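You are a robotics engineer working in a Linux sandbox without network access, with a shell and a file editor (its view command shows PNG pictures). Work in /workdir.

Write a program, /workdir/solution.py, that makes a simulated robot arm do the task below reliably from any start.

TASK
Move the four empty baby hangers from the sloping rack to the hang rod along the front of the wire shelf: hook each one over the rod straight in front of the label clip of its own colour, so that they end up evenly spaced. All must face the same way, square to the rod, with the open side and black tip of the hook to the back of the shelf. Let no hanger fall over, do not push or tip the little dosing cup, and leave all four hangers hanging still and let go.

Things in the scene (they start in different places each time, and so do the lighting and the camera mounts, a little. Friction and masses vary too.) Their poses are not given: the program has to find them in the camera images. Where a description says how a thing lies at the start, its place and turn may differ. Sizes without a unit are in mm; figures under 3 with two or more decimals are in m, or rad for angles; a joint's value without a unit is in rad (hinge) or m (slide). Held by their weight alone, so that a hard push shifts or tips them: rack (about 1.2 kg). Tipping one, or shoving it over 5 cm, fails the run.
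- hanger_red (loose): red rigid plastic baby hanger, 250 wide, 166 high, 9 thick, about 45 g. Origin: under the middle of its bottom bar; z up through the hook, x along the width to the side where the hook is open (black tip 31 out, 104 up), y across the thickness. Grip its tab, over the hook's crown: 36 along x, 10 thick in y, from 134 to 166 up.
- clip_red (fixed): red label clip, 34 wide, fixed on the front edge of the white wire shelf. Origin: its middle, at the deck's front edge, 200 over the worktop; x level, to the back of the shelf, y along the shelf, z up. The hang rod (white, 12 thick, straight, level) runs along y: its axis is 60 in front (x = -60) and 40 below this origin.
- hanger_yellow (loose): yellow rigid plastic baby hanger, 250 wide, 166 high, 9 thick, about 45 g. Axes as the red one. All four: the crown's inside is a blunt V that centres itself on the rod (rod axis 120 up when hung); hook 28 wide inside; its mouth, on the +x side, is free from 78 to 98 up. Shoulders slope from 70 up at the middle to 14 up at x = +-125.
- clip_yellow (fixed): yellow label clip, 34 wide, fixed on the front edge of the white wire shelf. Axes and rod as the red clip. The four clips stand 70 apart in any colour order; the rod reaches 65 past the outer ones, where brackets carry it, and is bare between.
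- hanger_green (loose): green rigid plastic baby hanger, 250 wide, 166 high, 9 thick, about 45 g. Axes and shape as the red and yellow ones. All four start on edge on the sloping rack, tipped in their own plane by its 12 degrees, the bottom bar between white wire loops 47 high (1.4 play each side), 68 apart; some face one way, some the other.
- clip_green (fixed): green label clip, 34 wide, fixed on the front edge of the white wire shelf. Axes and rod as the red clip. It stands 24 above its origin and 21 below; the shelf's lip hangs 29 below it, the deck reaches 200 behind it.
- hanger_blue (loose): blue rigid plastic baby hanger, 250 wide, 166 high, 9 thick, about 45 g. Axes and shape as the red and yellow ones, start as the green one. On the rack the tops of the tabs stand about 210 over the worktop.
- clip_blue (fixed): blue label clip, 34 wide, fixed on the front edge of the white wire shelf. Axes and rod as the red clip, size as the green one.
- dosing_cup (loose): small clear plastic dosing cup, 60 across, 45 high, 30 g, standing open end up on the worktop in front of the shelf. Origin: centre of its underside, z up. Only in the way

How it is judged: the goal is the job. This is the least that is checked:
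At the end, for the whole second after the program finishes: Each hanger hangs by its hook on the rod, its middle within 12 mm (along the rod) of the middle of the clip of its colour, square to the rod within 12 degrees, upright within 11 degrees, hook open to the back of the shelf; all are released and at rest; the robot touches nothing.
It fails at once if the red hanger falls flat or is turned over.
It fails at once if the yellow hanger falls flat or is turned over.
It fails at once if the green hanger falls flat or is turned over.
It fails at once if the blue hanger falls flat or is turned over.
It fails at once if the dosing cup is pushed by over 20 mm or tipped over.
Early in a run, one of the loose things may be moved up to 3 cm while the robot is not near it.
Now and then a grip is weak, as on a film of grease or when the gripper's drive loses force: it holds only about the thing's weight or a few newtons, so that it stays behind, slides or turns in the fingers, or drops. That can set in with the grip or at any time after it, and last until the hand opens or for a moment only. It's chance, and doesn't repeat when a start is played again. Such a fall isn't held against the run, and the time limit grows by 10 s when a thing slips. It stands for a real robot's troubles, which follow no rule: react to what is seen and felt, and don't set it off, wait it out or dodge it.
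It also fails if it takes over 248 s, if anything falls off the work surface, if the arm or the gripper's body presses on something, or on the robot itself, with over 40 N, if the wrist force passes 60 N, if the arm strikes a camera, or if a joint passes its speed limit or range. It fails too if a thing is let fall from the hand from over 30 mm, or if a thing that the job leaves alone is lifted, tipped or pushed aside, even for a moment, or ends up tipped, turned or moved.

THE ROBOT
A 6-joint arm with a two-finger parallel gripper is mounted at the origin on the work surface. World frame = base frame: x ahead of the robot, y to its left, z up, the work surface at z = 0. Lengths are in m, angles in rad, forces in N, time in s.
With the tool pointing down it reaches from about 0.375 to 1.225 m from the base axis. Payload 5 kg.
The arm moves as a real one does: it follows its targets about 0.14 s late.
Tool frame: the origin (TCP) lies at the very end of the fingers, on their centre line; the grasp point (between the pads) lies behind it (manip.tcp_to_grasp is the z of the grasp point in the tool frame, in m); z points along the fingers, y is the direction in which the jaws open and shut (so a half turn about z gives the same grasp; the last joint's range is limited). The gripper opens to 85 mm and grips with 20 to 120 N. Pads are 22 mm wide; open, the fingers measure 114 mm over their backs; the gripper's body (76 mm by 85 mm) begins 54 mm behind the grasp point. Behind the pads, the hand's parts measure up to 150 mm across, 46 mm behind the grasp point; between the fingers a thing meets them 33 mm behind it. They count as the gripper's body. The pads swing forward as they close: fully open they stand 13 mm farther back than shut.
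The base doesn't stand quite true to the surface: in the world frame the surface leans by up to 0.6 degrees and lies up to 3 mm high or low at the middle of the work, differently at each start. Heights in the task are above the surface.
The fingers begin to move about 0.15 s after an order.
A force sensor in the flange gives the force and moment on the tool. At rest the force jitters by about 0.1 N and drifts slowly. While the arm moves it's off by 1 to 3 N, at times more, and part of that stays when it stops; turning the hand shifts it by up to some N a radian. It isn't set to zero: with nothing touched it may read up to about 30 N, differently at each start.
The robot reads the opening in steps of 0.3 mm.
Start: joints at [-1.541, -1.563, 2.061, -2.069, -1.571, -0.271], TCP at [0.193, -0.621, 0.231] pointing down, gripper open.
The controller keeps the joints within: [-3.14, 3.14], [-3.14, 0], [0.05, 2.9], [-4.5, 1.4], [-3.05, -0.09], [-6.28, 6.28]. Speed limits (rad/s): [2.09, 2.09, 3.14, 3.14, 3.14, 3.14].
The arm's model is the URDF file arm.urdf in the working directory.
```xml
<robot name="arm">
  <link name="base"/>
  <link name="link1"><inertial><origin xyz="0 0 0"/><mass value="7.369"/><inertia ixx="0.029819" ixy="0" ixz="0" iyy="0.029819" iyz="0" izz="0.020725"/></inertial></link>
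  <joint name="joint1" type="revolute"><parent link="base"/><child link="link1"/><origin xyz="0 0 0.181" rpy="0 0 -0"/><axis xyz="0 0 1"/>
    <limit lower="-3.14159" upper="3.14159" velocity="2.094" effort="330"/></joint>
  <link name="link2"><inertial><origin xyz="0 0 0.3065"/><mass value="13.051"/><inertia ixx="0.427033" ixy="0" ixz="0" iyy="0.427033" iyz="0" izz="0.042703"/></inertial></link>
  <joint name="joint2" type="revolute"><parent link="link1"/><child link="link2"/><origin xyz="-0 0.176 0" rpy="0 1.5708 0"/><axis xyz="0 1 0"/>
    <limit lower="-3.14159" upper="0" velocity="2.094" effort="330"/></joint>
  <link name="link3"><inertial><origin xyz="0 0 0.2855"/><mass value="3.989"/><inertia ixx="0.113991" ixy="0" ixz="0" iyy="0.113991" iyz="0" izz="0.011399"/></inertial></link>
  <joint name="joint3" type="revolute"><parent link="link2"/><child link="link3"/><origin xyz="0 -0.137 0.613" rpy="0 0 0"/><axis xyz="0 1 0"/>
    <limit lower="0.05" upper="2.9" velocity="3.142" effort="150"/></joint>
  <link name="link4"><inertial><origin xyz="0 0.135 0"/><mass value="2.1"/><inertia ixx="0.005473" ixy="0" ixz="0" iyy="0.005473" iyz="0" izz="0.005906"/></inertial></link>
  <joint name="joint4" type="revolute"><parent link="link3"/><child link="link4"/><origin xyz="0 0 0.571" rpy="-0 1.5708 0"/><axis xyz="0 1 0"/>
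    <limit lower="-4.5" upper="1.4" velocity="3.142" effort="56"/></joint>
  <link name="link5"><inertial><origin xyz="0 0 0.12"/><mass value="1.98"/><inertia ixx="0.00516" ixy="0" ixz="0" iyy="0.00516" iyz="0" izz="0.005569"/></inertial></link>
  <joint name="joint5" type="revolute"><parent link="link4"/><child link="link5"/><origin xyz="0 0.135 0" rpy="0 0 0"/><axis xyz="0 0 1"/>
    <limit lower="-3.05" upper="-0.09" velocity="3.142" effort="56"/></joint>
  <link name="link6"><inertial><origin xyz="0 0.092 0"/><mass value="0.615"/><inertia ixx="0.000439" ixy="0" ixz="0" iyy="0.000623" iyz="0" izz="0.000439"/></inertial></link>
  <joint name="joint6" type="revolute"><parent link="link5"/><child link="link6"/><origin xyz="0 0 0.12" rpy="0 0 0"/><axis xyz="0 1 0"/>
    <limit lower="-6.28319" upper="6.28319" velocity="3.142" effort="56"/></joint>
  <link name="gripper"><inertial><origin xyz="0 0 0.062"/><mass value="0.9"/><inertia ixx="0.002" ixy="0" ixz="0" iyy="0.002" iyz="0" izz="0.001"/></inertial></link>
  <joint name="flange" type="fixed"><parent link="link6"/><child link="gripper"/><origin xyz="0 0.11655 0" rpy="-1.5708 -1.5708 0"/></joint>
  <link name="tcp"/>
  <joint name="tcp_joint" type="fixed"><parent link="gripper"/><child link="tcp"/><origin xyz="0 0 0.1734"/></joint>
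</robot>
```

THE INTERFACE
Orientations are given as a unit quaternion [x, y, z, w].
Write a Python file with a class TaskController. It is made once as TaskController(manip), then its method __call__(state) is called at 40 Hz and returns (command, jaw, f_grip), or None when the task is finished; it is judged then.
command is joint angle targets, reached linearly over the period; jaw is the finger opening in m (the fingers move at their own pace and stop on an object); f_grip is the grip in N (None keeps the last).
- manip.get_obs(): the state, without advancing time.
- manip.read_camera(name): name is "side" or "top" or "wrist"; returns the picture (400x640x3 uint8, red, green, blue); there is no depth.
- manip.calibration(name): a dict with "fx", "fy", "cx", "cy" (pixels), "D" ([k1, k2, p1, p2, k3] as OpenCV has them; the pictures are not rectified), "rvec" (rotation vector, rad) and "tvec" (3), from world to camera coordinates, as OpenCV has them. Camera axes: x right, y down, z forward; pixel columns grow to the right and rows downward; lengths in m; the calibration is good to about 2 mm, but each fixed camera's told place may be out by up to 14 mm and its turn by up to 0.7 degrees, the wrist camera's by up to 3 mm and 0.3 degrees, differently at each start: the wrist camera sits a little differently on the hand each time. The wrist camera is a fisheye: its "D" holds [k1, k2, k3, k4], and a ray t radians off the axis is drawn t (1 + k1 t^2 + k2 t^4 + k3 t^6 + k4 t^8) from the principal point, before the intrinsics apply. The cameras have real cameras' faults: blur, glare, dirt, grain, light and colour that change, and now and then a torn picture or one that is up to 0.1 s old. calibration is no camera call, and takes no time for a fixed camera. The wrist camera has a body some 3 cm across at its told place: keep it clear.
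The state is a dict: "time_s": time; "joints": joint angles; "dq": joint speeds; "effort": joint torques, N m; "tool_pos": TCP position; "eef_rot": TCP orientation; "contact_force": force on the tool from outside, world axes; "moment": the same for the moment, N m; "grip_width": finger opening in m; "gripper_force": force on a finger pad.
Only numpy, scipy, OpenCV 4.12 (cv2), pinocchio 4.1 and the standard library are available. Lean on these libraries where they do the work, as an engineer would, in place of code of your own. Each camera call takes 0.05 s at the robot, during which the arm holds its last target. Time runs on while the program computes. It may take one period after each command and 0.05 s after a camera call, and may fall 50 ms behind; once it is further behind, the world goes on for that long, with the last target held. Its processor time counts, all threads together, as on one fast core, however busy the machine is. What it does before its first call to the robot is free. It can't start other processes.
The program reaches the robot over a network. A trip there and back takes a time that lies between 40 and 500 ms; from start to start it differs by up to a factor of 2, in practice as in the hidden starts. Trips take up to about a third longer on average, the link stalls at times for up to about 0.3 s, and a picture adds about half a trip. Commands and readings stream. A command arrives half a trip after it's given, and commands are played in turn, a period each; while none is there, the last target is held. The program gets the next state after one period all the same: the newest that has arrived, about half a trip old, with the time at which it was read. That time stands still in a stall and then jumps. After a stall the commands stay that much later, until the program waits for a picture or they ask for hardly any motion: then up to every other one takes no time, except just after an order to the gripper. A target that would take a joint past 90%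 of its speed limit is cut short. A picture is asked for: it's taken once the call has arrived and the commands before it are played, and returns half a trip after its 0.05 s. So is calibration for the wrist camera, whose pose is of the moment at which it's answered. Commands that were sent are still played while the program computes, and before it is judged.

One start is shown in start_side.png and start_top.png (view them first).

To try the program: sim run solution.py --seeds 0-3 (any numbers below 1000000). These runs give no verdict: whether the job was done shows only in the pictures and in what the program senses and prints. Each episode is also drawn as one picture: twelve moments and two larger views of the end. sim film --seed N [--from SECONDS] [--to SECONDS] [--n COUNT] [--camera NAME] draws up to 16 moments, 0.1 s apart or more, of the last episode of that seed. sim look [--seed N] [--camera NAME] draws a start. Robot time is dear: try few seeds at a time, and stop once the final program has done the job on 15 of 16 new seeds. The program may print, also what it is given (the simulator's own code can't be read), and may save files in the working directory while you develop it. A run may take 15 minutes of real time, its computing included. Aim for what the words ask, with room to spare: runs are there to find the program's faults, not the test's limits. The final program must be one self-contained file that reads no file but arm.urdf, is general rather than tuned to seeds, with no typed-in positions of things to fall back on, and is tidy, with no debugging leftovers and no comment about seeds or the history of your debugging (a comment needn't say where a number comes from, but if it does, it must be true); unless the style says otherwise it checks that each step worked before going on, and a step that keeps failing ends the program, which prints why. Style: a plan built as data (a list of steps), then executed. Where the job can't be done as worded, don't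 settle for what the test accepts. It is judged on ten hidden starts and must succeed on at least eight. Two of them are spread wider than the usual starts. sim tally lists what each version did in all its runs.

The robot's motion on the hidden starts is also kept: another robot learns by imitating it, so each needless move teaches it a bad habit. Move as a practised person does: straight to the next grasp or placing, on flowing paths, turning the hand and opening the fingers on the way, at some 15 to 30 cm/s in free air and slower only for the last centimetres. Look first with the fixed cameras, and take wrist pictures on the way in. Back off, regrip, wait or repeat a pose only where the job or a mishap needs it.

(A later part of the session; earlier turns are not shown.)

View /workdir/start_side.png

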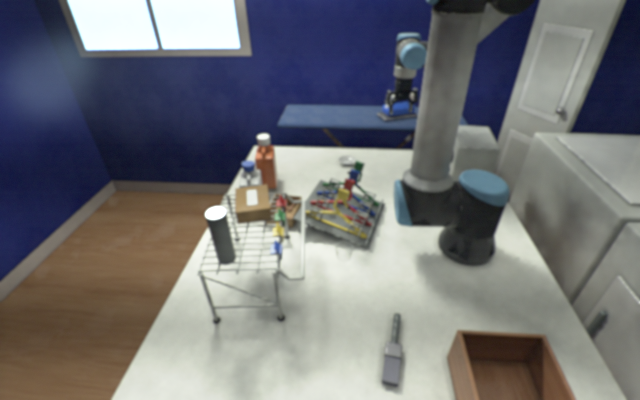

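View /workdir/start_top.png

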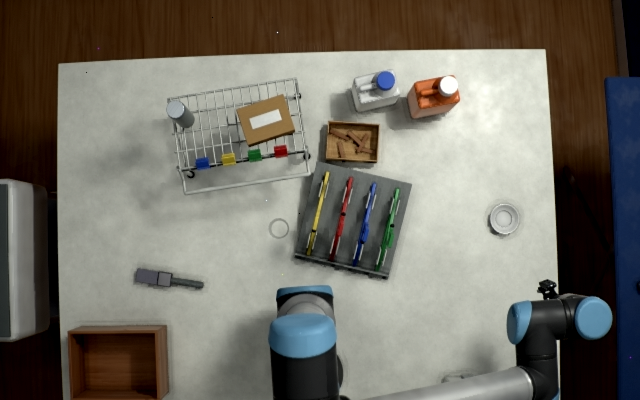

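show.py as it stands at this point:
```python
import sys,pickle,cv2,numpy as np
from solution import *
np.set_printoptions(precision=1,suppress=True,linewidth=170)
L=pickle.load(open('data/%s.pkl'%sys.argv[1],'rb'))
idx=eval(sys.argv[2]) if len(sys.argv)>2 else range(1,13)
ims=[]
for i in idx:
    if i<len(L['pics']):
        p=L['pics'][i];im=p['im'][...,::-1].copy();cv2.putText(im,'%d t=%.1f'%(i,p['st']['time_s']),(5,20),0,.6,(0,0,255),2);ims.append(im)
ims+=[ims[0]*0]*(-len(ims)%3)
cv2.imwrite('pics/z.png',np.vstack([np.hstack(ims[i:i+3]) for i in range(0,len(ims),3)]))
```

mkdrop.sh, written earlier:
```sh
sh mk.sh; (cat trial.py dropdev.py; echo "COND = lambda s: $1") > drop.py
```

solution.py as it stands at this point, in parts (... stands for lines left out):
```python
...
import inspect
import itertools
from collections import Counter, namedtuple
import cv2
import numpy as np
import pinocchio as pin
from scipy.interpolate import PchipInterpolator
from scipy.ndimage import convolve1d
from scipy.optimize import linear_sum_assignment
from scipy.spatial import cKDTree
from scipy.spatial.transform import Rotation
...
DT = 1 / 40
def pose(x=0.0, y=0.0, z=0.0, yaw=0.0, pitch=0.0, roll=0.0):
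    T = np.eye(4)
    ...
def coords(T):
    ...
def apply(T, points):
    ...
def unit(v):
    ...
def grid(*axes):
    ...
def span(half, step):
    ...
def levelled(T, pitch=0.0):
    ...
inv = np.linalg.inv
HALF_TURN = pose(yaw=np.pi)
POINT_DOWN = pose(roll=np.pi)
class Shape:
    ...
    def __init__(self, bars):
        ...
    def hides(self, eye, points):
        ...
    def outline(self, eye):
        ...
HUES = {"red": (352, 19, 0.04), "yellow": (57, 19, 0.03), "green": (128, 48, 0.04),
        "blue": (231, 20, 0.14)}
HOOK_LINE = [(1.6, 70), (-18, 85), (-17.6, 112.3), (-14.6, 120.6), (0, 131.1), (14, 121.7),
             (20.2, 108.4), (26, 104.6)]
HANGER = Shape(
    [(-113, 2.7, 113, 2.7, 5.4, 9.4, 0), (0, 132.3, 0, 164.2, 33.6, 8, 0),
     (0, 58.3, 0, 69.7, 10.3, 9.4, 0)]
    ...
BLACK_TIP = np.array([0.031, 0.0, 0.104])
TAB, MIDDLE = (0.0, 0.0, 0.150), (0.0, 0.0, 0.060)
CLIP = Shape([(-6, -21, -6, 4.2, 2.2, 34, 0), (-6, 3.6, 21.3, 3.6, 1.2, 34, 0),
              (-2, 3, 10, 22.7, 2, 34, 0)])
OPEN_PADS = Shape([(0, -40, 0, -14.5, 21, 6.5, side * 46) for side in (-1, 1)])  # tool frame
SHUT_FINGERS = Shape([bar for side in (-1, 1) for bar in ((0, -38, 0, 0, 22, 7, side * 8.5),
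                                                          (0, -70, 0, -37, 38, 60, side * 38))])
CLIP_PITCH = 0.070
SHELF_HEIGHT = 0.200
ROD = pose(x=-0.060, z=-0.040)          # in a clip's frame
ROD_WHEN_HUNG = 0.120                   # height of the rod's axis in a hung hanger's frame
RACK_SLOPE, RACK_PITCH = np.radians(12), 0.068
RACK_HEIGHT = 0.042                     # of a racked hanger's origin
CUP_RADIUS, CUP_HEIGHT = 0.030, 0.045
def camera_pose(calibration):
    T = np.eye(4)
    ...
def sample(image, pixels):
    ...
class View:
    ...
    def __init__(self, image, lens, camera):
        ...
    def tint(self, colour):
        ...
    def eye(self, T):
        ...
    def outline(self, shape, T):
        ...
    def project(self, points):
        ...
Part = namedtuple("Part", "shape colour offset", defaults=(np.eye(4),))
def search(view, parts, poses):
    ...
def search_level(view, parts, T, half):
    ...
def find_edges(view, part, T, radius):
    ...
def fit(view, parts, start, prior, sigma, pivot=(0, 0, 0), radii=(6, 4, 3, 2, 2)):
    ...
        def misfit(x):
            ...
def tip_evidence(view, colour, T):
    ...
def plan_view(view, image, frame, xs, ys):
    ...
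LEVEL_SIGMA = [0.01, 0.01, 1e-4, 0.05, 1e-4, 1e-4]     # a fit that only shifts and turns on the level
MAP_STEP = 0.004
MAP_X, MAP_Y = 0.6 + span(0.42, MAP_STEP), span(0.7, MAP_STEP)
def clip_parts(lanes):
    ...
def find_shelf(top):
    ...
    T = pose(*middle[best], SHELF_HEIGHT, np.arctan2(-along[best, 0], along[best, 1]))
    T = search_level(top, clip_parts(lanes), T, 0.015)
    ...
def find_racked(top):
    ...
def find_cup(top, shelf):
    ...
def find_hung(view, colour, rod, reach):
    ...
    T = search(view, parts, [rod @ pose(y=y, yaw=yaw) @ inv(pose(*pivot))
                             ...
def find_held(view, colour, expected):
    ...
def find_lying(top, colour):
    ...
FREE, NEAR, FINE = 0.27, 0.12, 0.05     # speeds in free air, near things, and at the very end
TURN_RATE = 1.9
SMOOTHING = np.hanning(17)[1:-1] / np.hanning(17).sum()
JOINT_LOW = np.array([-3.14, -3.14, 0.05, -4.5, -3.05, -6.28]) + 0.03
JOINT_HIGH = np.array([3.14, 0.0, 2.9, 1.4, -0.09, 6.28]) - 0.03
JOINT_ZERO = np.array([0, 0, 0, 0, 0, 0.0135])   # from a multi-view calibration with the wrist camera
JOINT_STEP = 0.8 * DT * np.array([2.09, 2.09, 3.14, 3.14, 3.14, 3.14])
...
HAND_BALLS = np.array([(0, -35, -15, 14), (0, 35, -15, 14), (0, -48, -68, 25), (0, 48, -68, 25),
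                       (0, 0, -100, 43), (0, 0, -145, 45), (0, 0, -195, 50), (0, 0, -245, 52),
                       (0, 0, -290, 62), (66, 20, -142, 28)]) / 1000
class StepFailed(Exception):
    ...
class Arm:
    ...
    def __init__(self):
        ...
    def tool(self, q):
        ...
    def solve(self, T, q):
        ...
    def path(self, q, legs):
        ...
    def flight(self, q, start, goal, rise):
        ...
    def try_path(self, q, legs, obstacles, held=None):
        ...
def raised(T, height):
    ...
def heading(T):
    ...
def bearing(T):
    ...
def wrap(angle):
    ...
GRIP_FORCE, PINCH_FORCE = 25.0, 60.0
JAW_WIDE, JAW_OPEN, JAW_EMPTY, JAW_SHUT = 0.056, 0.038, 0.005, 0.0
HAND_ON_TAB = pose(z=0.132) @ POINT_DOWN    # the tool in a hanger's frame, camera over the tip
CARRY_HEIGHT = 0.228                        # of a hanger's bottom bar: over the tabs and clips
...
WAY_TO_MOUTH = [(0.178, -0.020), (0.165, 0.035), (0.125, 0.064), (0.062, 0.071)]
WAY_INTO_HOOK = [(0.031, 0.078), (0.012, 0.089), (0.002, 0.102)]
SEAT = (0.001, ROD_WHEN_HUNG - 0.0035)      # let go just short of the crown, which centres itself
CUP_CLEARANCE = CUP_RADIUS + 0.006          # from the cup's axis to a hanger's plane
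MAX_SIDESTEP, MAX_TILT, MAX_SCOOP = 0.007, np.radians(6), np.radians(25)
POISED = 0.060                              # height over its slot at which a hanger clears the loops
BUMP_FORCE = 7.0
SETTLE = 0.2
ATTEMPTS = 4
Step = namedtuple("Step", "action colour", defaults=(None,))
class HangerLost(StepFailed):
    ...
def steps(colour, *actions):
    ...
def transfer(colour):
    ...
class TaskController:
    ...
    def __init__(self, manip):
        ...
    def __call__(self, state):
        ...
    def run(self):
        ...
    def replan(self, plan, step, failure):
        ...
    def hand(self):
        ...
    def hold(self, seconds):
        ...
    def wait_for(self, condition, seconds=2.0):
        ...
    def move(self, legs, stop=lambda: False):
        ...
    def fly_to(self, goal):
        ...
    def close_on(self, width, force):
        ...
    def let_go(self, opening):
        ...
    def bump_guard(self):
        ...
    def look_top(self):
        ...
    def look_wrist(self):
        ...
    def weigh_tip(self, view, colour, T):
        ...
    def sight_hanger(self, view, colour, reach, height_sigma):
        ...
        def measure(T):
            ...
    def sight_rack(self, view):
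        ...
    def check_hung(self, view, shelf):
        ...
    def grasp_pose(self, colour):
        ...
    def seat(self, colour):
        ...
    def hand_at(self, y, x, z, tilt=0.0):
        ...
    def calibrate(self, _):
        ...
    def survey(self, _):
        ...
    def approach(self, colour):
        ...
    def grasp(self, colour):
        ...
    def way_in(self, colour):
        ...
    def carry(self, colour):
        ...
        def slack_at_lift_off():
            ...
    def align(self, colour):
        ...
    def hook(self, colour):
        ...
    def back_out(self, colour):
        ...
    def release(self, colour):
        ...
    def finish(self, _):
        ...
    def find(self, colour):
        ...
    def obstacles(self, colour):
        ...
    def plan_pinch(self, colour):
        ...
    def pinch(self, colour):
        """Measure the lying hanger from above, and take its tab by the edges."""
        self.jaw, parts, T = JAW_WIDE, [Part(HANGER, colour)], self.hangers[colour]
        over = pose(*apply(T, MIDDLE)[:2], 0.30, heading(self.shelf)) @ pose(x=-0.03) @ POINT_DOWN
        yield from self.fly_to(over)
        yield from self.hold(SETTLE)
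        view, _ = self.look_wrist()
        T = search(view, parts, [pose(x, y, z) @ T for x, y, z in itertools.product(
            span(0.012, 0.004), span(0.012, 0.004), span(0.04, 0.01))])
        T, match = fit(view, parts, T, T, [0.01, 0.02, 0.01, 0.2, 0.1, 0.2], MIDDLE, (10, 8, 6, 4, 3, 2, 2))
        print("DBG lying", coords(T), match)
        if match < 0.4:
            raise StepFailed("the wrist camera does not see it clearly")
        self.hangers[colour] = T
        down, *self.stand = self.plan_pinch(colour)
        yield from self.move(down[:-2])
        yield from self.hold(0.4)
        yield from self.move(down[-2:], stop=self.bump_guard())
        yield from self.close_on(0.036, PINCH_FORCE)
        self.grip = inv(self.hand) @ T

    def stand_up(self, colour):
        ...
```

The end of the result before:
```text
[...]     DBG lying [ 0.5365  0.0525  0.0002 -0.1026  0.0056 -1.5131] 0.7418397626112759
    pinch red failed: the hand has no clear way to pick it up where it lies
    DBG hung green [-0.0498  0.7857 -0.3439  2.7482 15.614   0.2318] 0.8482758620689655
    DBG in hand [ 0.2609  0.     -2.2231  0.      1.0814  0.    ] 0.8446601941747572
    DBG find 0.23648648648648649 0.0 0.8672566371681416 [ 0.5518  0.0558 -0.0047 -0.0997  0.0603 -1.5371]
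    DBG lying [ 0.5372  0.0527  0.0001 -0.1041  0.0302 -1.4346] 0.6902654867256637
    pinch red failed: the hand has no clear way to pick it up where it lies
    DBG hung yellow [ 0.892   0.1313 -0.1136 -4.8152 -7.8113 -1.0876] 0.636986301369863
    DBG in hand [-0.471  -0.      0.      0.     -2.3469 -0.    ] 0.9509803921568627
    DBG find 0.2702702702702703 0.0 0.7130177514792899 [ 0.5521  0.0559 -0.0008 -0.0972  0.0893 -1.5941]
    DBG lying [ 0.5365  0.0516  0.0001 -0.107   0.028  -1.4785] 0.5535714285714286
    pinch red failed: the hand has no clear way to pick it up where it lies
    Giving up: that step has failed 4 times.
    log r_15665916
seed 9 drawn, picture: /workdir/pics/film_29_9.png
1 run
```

```bash
cd /workdir; export OMP_NUM_THREADS=1 OPENBLAS_NUM_THREADS=1; python3 - <<'E'
s=open('tail.py').read()
s=s.replace('''        print("DBG lying", coords(T), match)
''','''        worktop = self.shelf[2, 3] - SHELF_HEIGHT
        flat = pose(*T[:2, 3], worktop + 0.005, heading(T), roll=np.sign(T[2, 1]) * np.pi / 2)
        flat, flat_match = fit(view, parts, T, flat, [0.01, 3e-4, 0.01, 1e-3, 0.1, 1e-3], MIDDLE)
        print("DBG lying", coords(T), match, coords(flat), flat_match)
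        if flat_match > match - 0.15:
            T, match = flat, flat_match
''')
open('tail.py','w').write(s)
E
sh mkdrop.sh "s.hand[1,3]>-0.06 and s.hand[2,3]>.3"; sim run drop.py --seeds 0 | grep -v -e "DBG cup" -e "DBG s"
```

```text
seed 0: ran (82.22 s, 1.57 s of it while the program computed)
  peaks (forces smoothed over 0.04 s; joint_speed as a share of its limit): {'wrist_N': 3.11, 'joint_speed': 0.71}
  printed:
    DBG pads [-2.2494  1.0906 -0.3372] 0.4342105263157895
    carry red failed: it slipped out of the fingers
    DBG find 0.2945205479452055 0.0 0.8411764705882353 [ 0.478  -0.044  -0.0439  0.1989  0.0126 -1.3197]
    DBG lying [ 0.4698 -0.0455  0.0052  0.2099 -0.0206 -1.2641] 0.8173374613003096 [ 0.4686 -0.047   0.0051  0.2163 -0.0001 -1.5708] 0.5297619047619048
    DBG pinched [ 0.4138 -7.261  -3.1072 10.1785 -1.999  44.3416] 0.6643356643356644
    DBG in hand [ 0.6838  0.      0.      0.     13.3577  0.    ] 0.8712871287128713
    DBG hung red [ 0.4096  3.3672 -0.1436  3.2449  3.2494 -1.608 ] 0.9241379310344827
    DBG in hand [ 0.106  -0.      0.      0.     -1.8827  0.    ] 0.8367346938775511
    DBG hung green [ 0.6117  3.2402 -0.1895  3.5335  9.6409 -1.4659] 0.7986111111111112
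    DBG in hand [ -1.9925   0.       0.       0.     -16.4192   0.    ] 0.9223300970873787
    DBG hung yellow [ 0.7148  1.7759 -0.1385  1.1999 12.7354 -3.5597] 0.9121621621621622
    DBG in hand [ 0.8321 -0.     -0.      0.      8.5147  0.    ] 0.7326732673267327
    DBG hung blue [-2.2884  1.9638 -0.2173  3.5191 -7.3601  2.0779] 0.6462585034013606
    All four hangers hang on the rod.
    log r_15765971
seed 0 drawn, picture: /workdir/pics/film_30_0.png
1 run
```

```bash
cd /workdir; sim film --seed 0 --from 8 --to 38 --n 16; python3 show.py r_15765971 "range(4,10)"
```

View /workdir/pics/z.png

```text
picture: /workdir/pics/part_0_0.png
```

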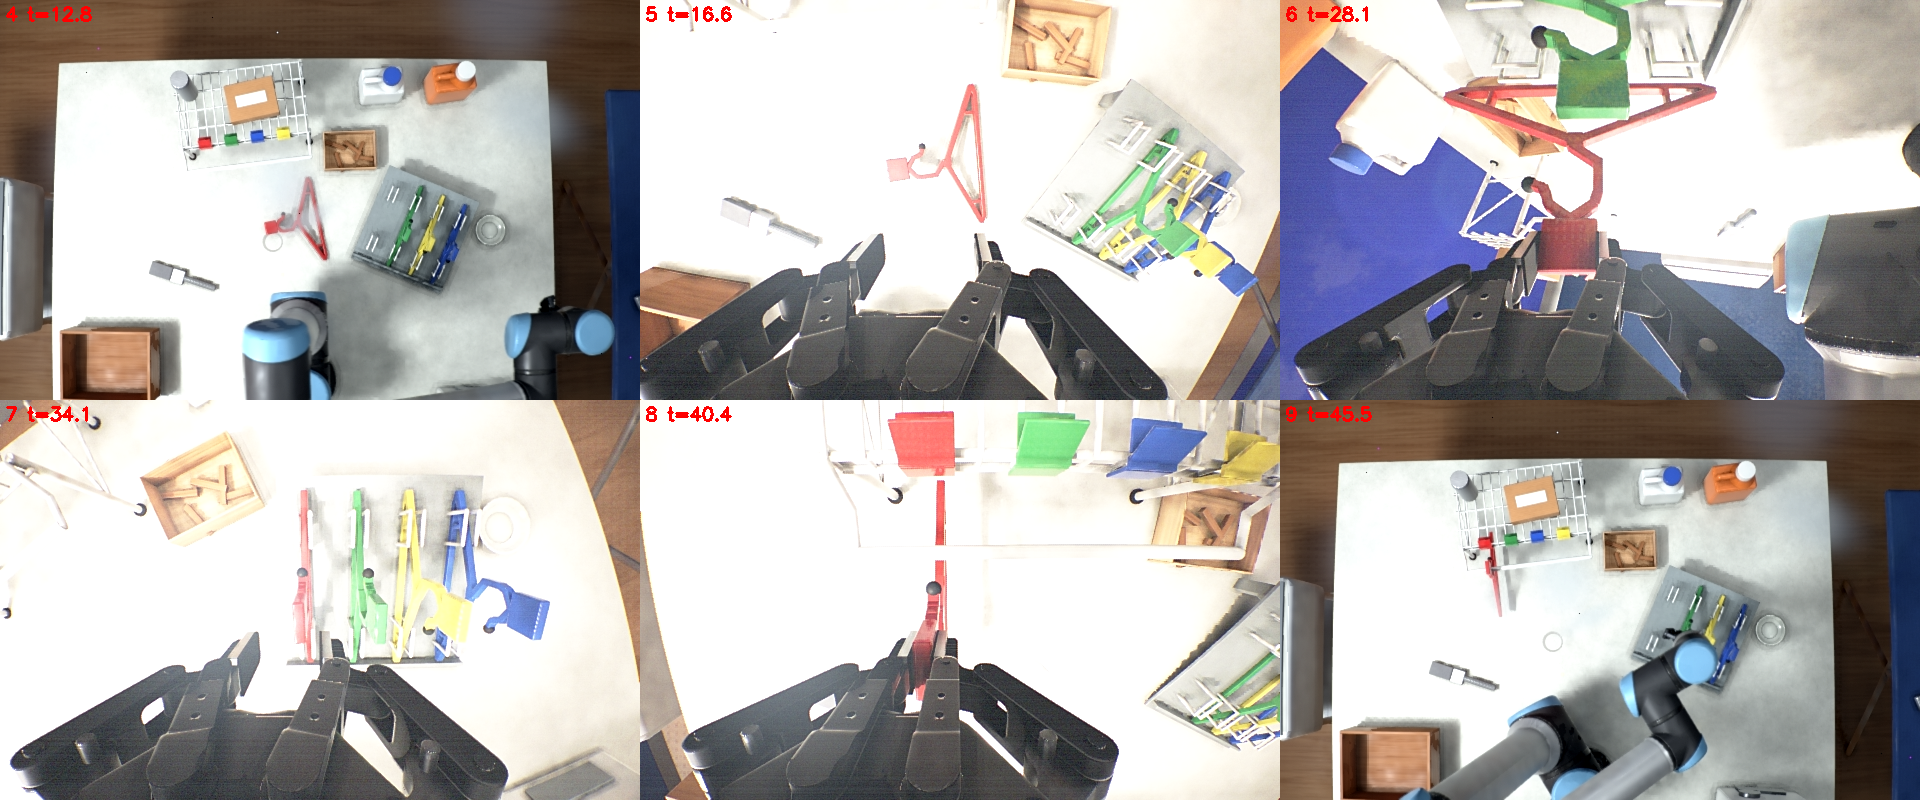

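```bash
cd /workdir; export OMP_NUM_THREADS=1 OPENBLAS_NUM_THREADS=1; F='grep -v -e DBG.cup -e DBG.s -e DBG.hung -e DBG.in -e DBG.pads -e printed'
sh mkdrop.sh "len(s.on_rod)==2 and s.hand[1,3]>-0.13 and s.hand[2,3]>.3"; cp drop.py d1.py
sh mkdrop.sh "len(s.on_rod)==1 and s.hand[2,3]>.345"; cp drop.py d2.py
sh mkdrop.sh "len(s.on_rod)==3 and s.hand[1,3]>0.0 and s.hand[2,3]<.3"; cp drop.py d3.py
sim run d1.py --seeds 3 | $F; sim run d2.py --seeds 7 | $F;  sim run d3.py --seeds 6 | $F
```

```text
seed 3: ran (85.22 s, 1.57 s of it while the program computed)
  peaks (forces smoothed over 0.04 s; joint_speed as a share of its limit): {'wrist_N': 2.41, 'joint_speed': 0.73}
    carry blue failed: it slipped out of the fingers
    DBG find 0.27485380116959063 0.0 0.8821917808219178 [ 0.4301 -0.0248 -0.0001  0.3242 -0.0456  1.6013]
    DBG lying [ 0.4304 -0.007   0.0005  0.3228 -0.0206  1.5383] 0.8597014925373134 [ 0.4303 -0.0073  0.0038  0.324  -0.0001  1.5707] 0.8284023668639053
    DBG pinched [ -0.8624  -0.4797   0.7104  12.6465  -6.2983 -11.9859] 0.5643564356435643
    carry yellow failed: the grip went slack as it lifted
    All four hangers hang on the rod.
    log r_15866860
seed 3 drawn, picture: /workdir/pics/film_31_3.png
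1 run
seed 7: ran (77.12 s, 2.83 s of it while the program computed)
  peaks (forces smoothed over 0.04 s; joint_speed as a share of its limit): {'wrist_N': 2.82, 'joint_speed': 0.78}
    carry red failed: it slipped out of the fingers
    DBG find 0.12318840579710146 0.1258741258741259 0.6656891495601173 [ 0.28   -0.1557 -0.0243 -0.7475  0.1295 -1.5274]
    DBG lying [ 0.2721 -0.1448  0.0433 -0.7177 -0.3221 -1.7852] 0.8934169278996865 [ 0.272  -0.1495  0.009  -0.7618 -0.     -1.5708] 0.5828402366863905
    pinch red failed: the hand has no clear way to pick it up where it lies
    carry blue failed: the grip went slack as it lifted
    DBG find 0.12318840579710146 0.13986013986013987 0.6597633136094675 [ 0.2801 -0.1555 -0.0254 -0.7451  0.1599 -1.5176]
    DBG lying [ 0.2721 -0.1446  0.0434 -0.7168 -0.3222 -1.7862] 0.8930817610062893 [ 0.272  -0.1493  0.009  -0.7611 -0.     -1.5708] 0.5828402366863905
    pinch red failed: the hand has no clear way to pick it up where it lies
    DBG find 0.13043478260869565 0.11888111888111888 0.6548672566371682 [ 0.2801 -0.1556 -0.024  -0.7469  0.1377 -1.5262]
    DBG lying [ 0.2721 -0.1448  0.0436 -0.7177 -0.3234 -1.7859] 0.889937106918239 [ 0.2719 -0.1494  0.009  -0.7627 -0.     -1.5708] 0.5828402366863905
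    pinch red failed: the hand has no clear way to pick it up where it lies
    DBG find 0.13043478260869565 0.11888111888111888 0.6539589442815249 [ 0.2801 -0.1557 -0.0231 -0.7476  0.132  -1.5314]
    DBG lying [ 0.2721 -0.1447  0.0435 -0.7165 -0.3223 -1.787 ] 0.889589905362776 [ 0.272  -0.1494  0.009  -0.7611 -0.     -1.5708] 0.5752212389380531
    pinch red failed: the hand has no clear way to pick it up where it lies
    Giving up: that step has failed 4 times.
    log r_15967441
seed 7 drawn, picture: /workdir/pics/film_32_7.png
1 run
seed 6: ran (82.94 s, 1.62 s of it while the program computed)
  peaks (forces smoothed over 0.04 s; joint_speed as a share of its limit): {'wrist_N': 2.65, 'joint_speed': 0.76}
    carry yellow failed: it slipped out of the fingers
    DBG find 0.33793103448275863 0.17647058823529413 0.6966966966966966 [ 0.4949  0.2648 -0.0151  0.1302  0.0537 -1.556 ]
    DBG lying [ 0.4962  0.2729  0.0074  0.1171  0.0158 -1.5646] 0.7945619335347432 [ 0.4961  0.273   0.0071  0.1172  0.     -1.5708] 0.8073394495412844
    DBG pinched [-0.1966 -3.2955 -2.4744  3.2977 -6.5853 24.1167] 0.8068965517241379
    All four hangers hang on the rod.
    log r_16057800
seed 6 drawn, picture: /workdir/pics/film_33_6.png
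1 run
```

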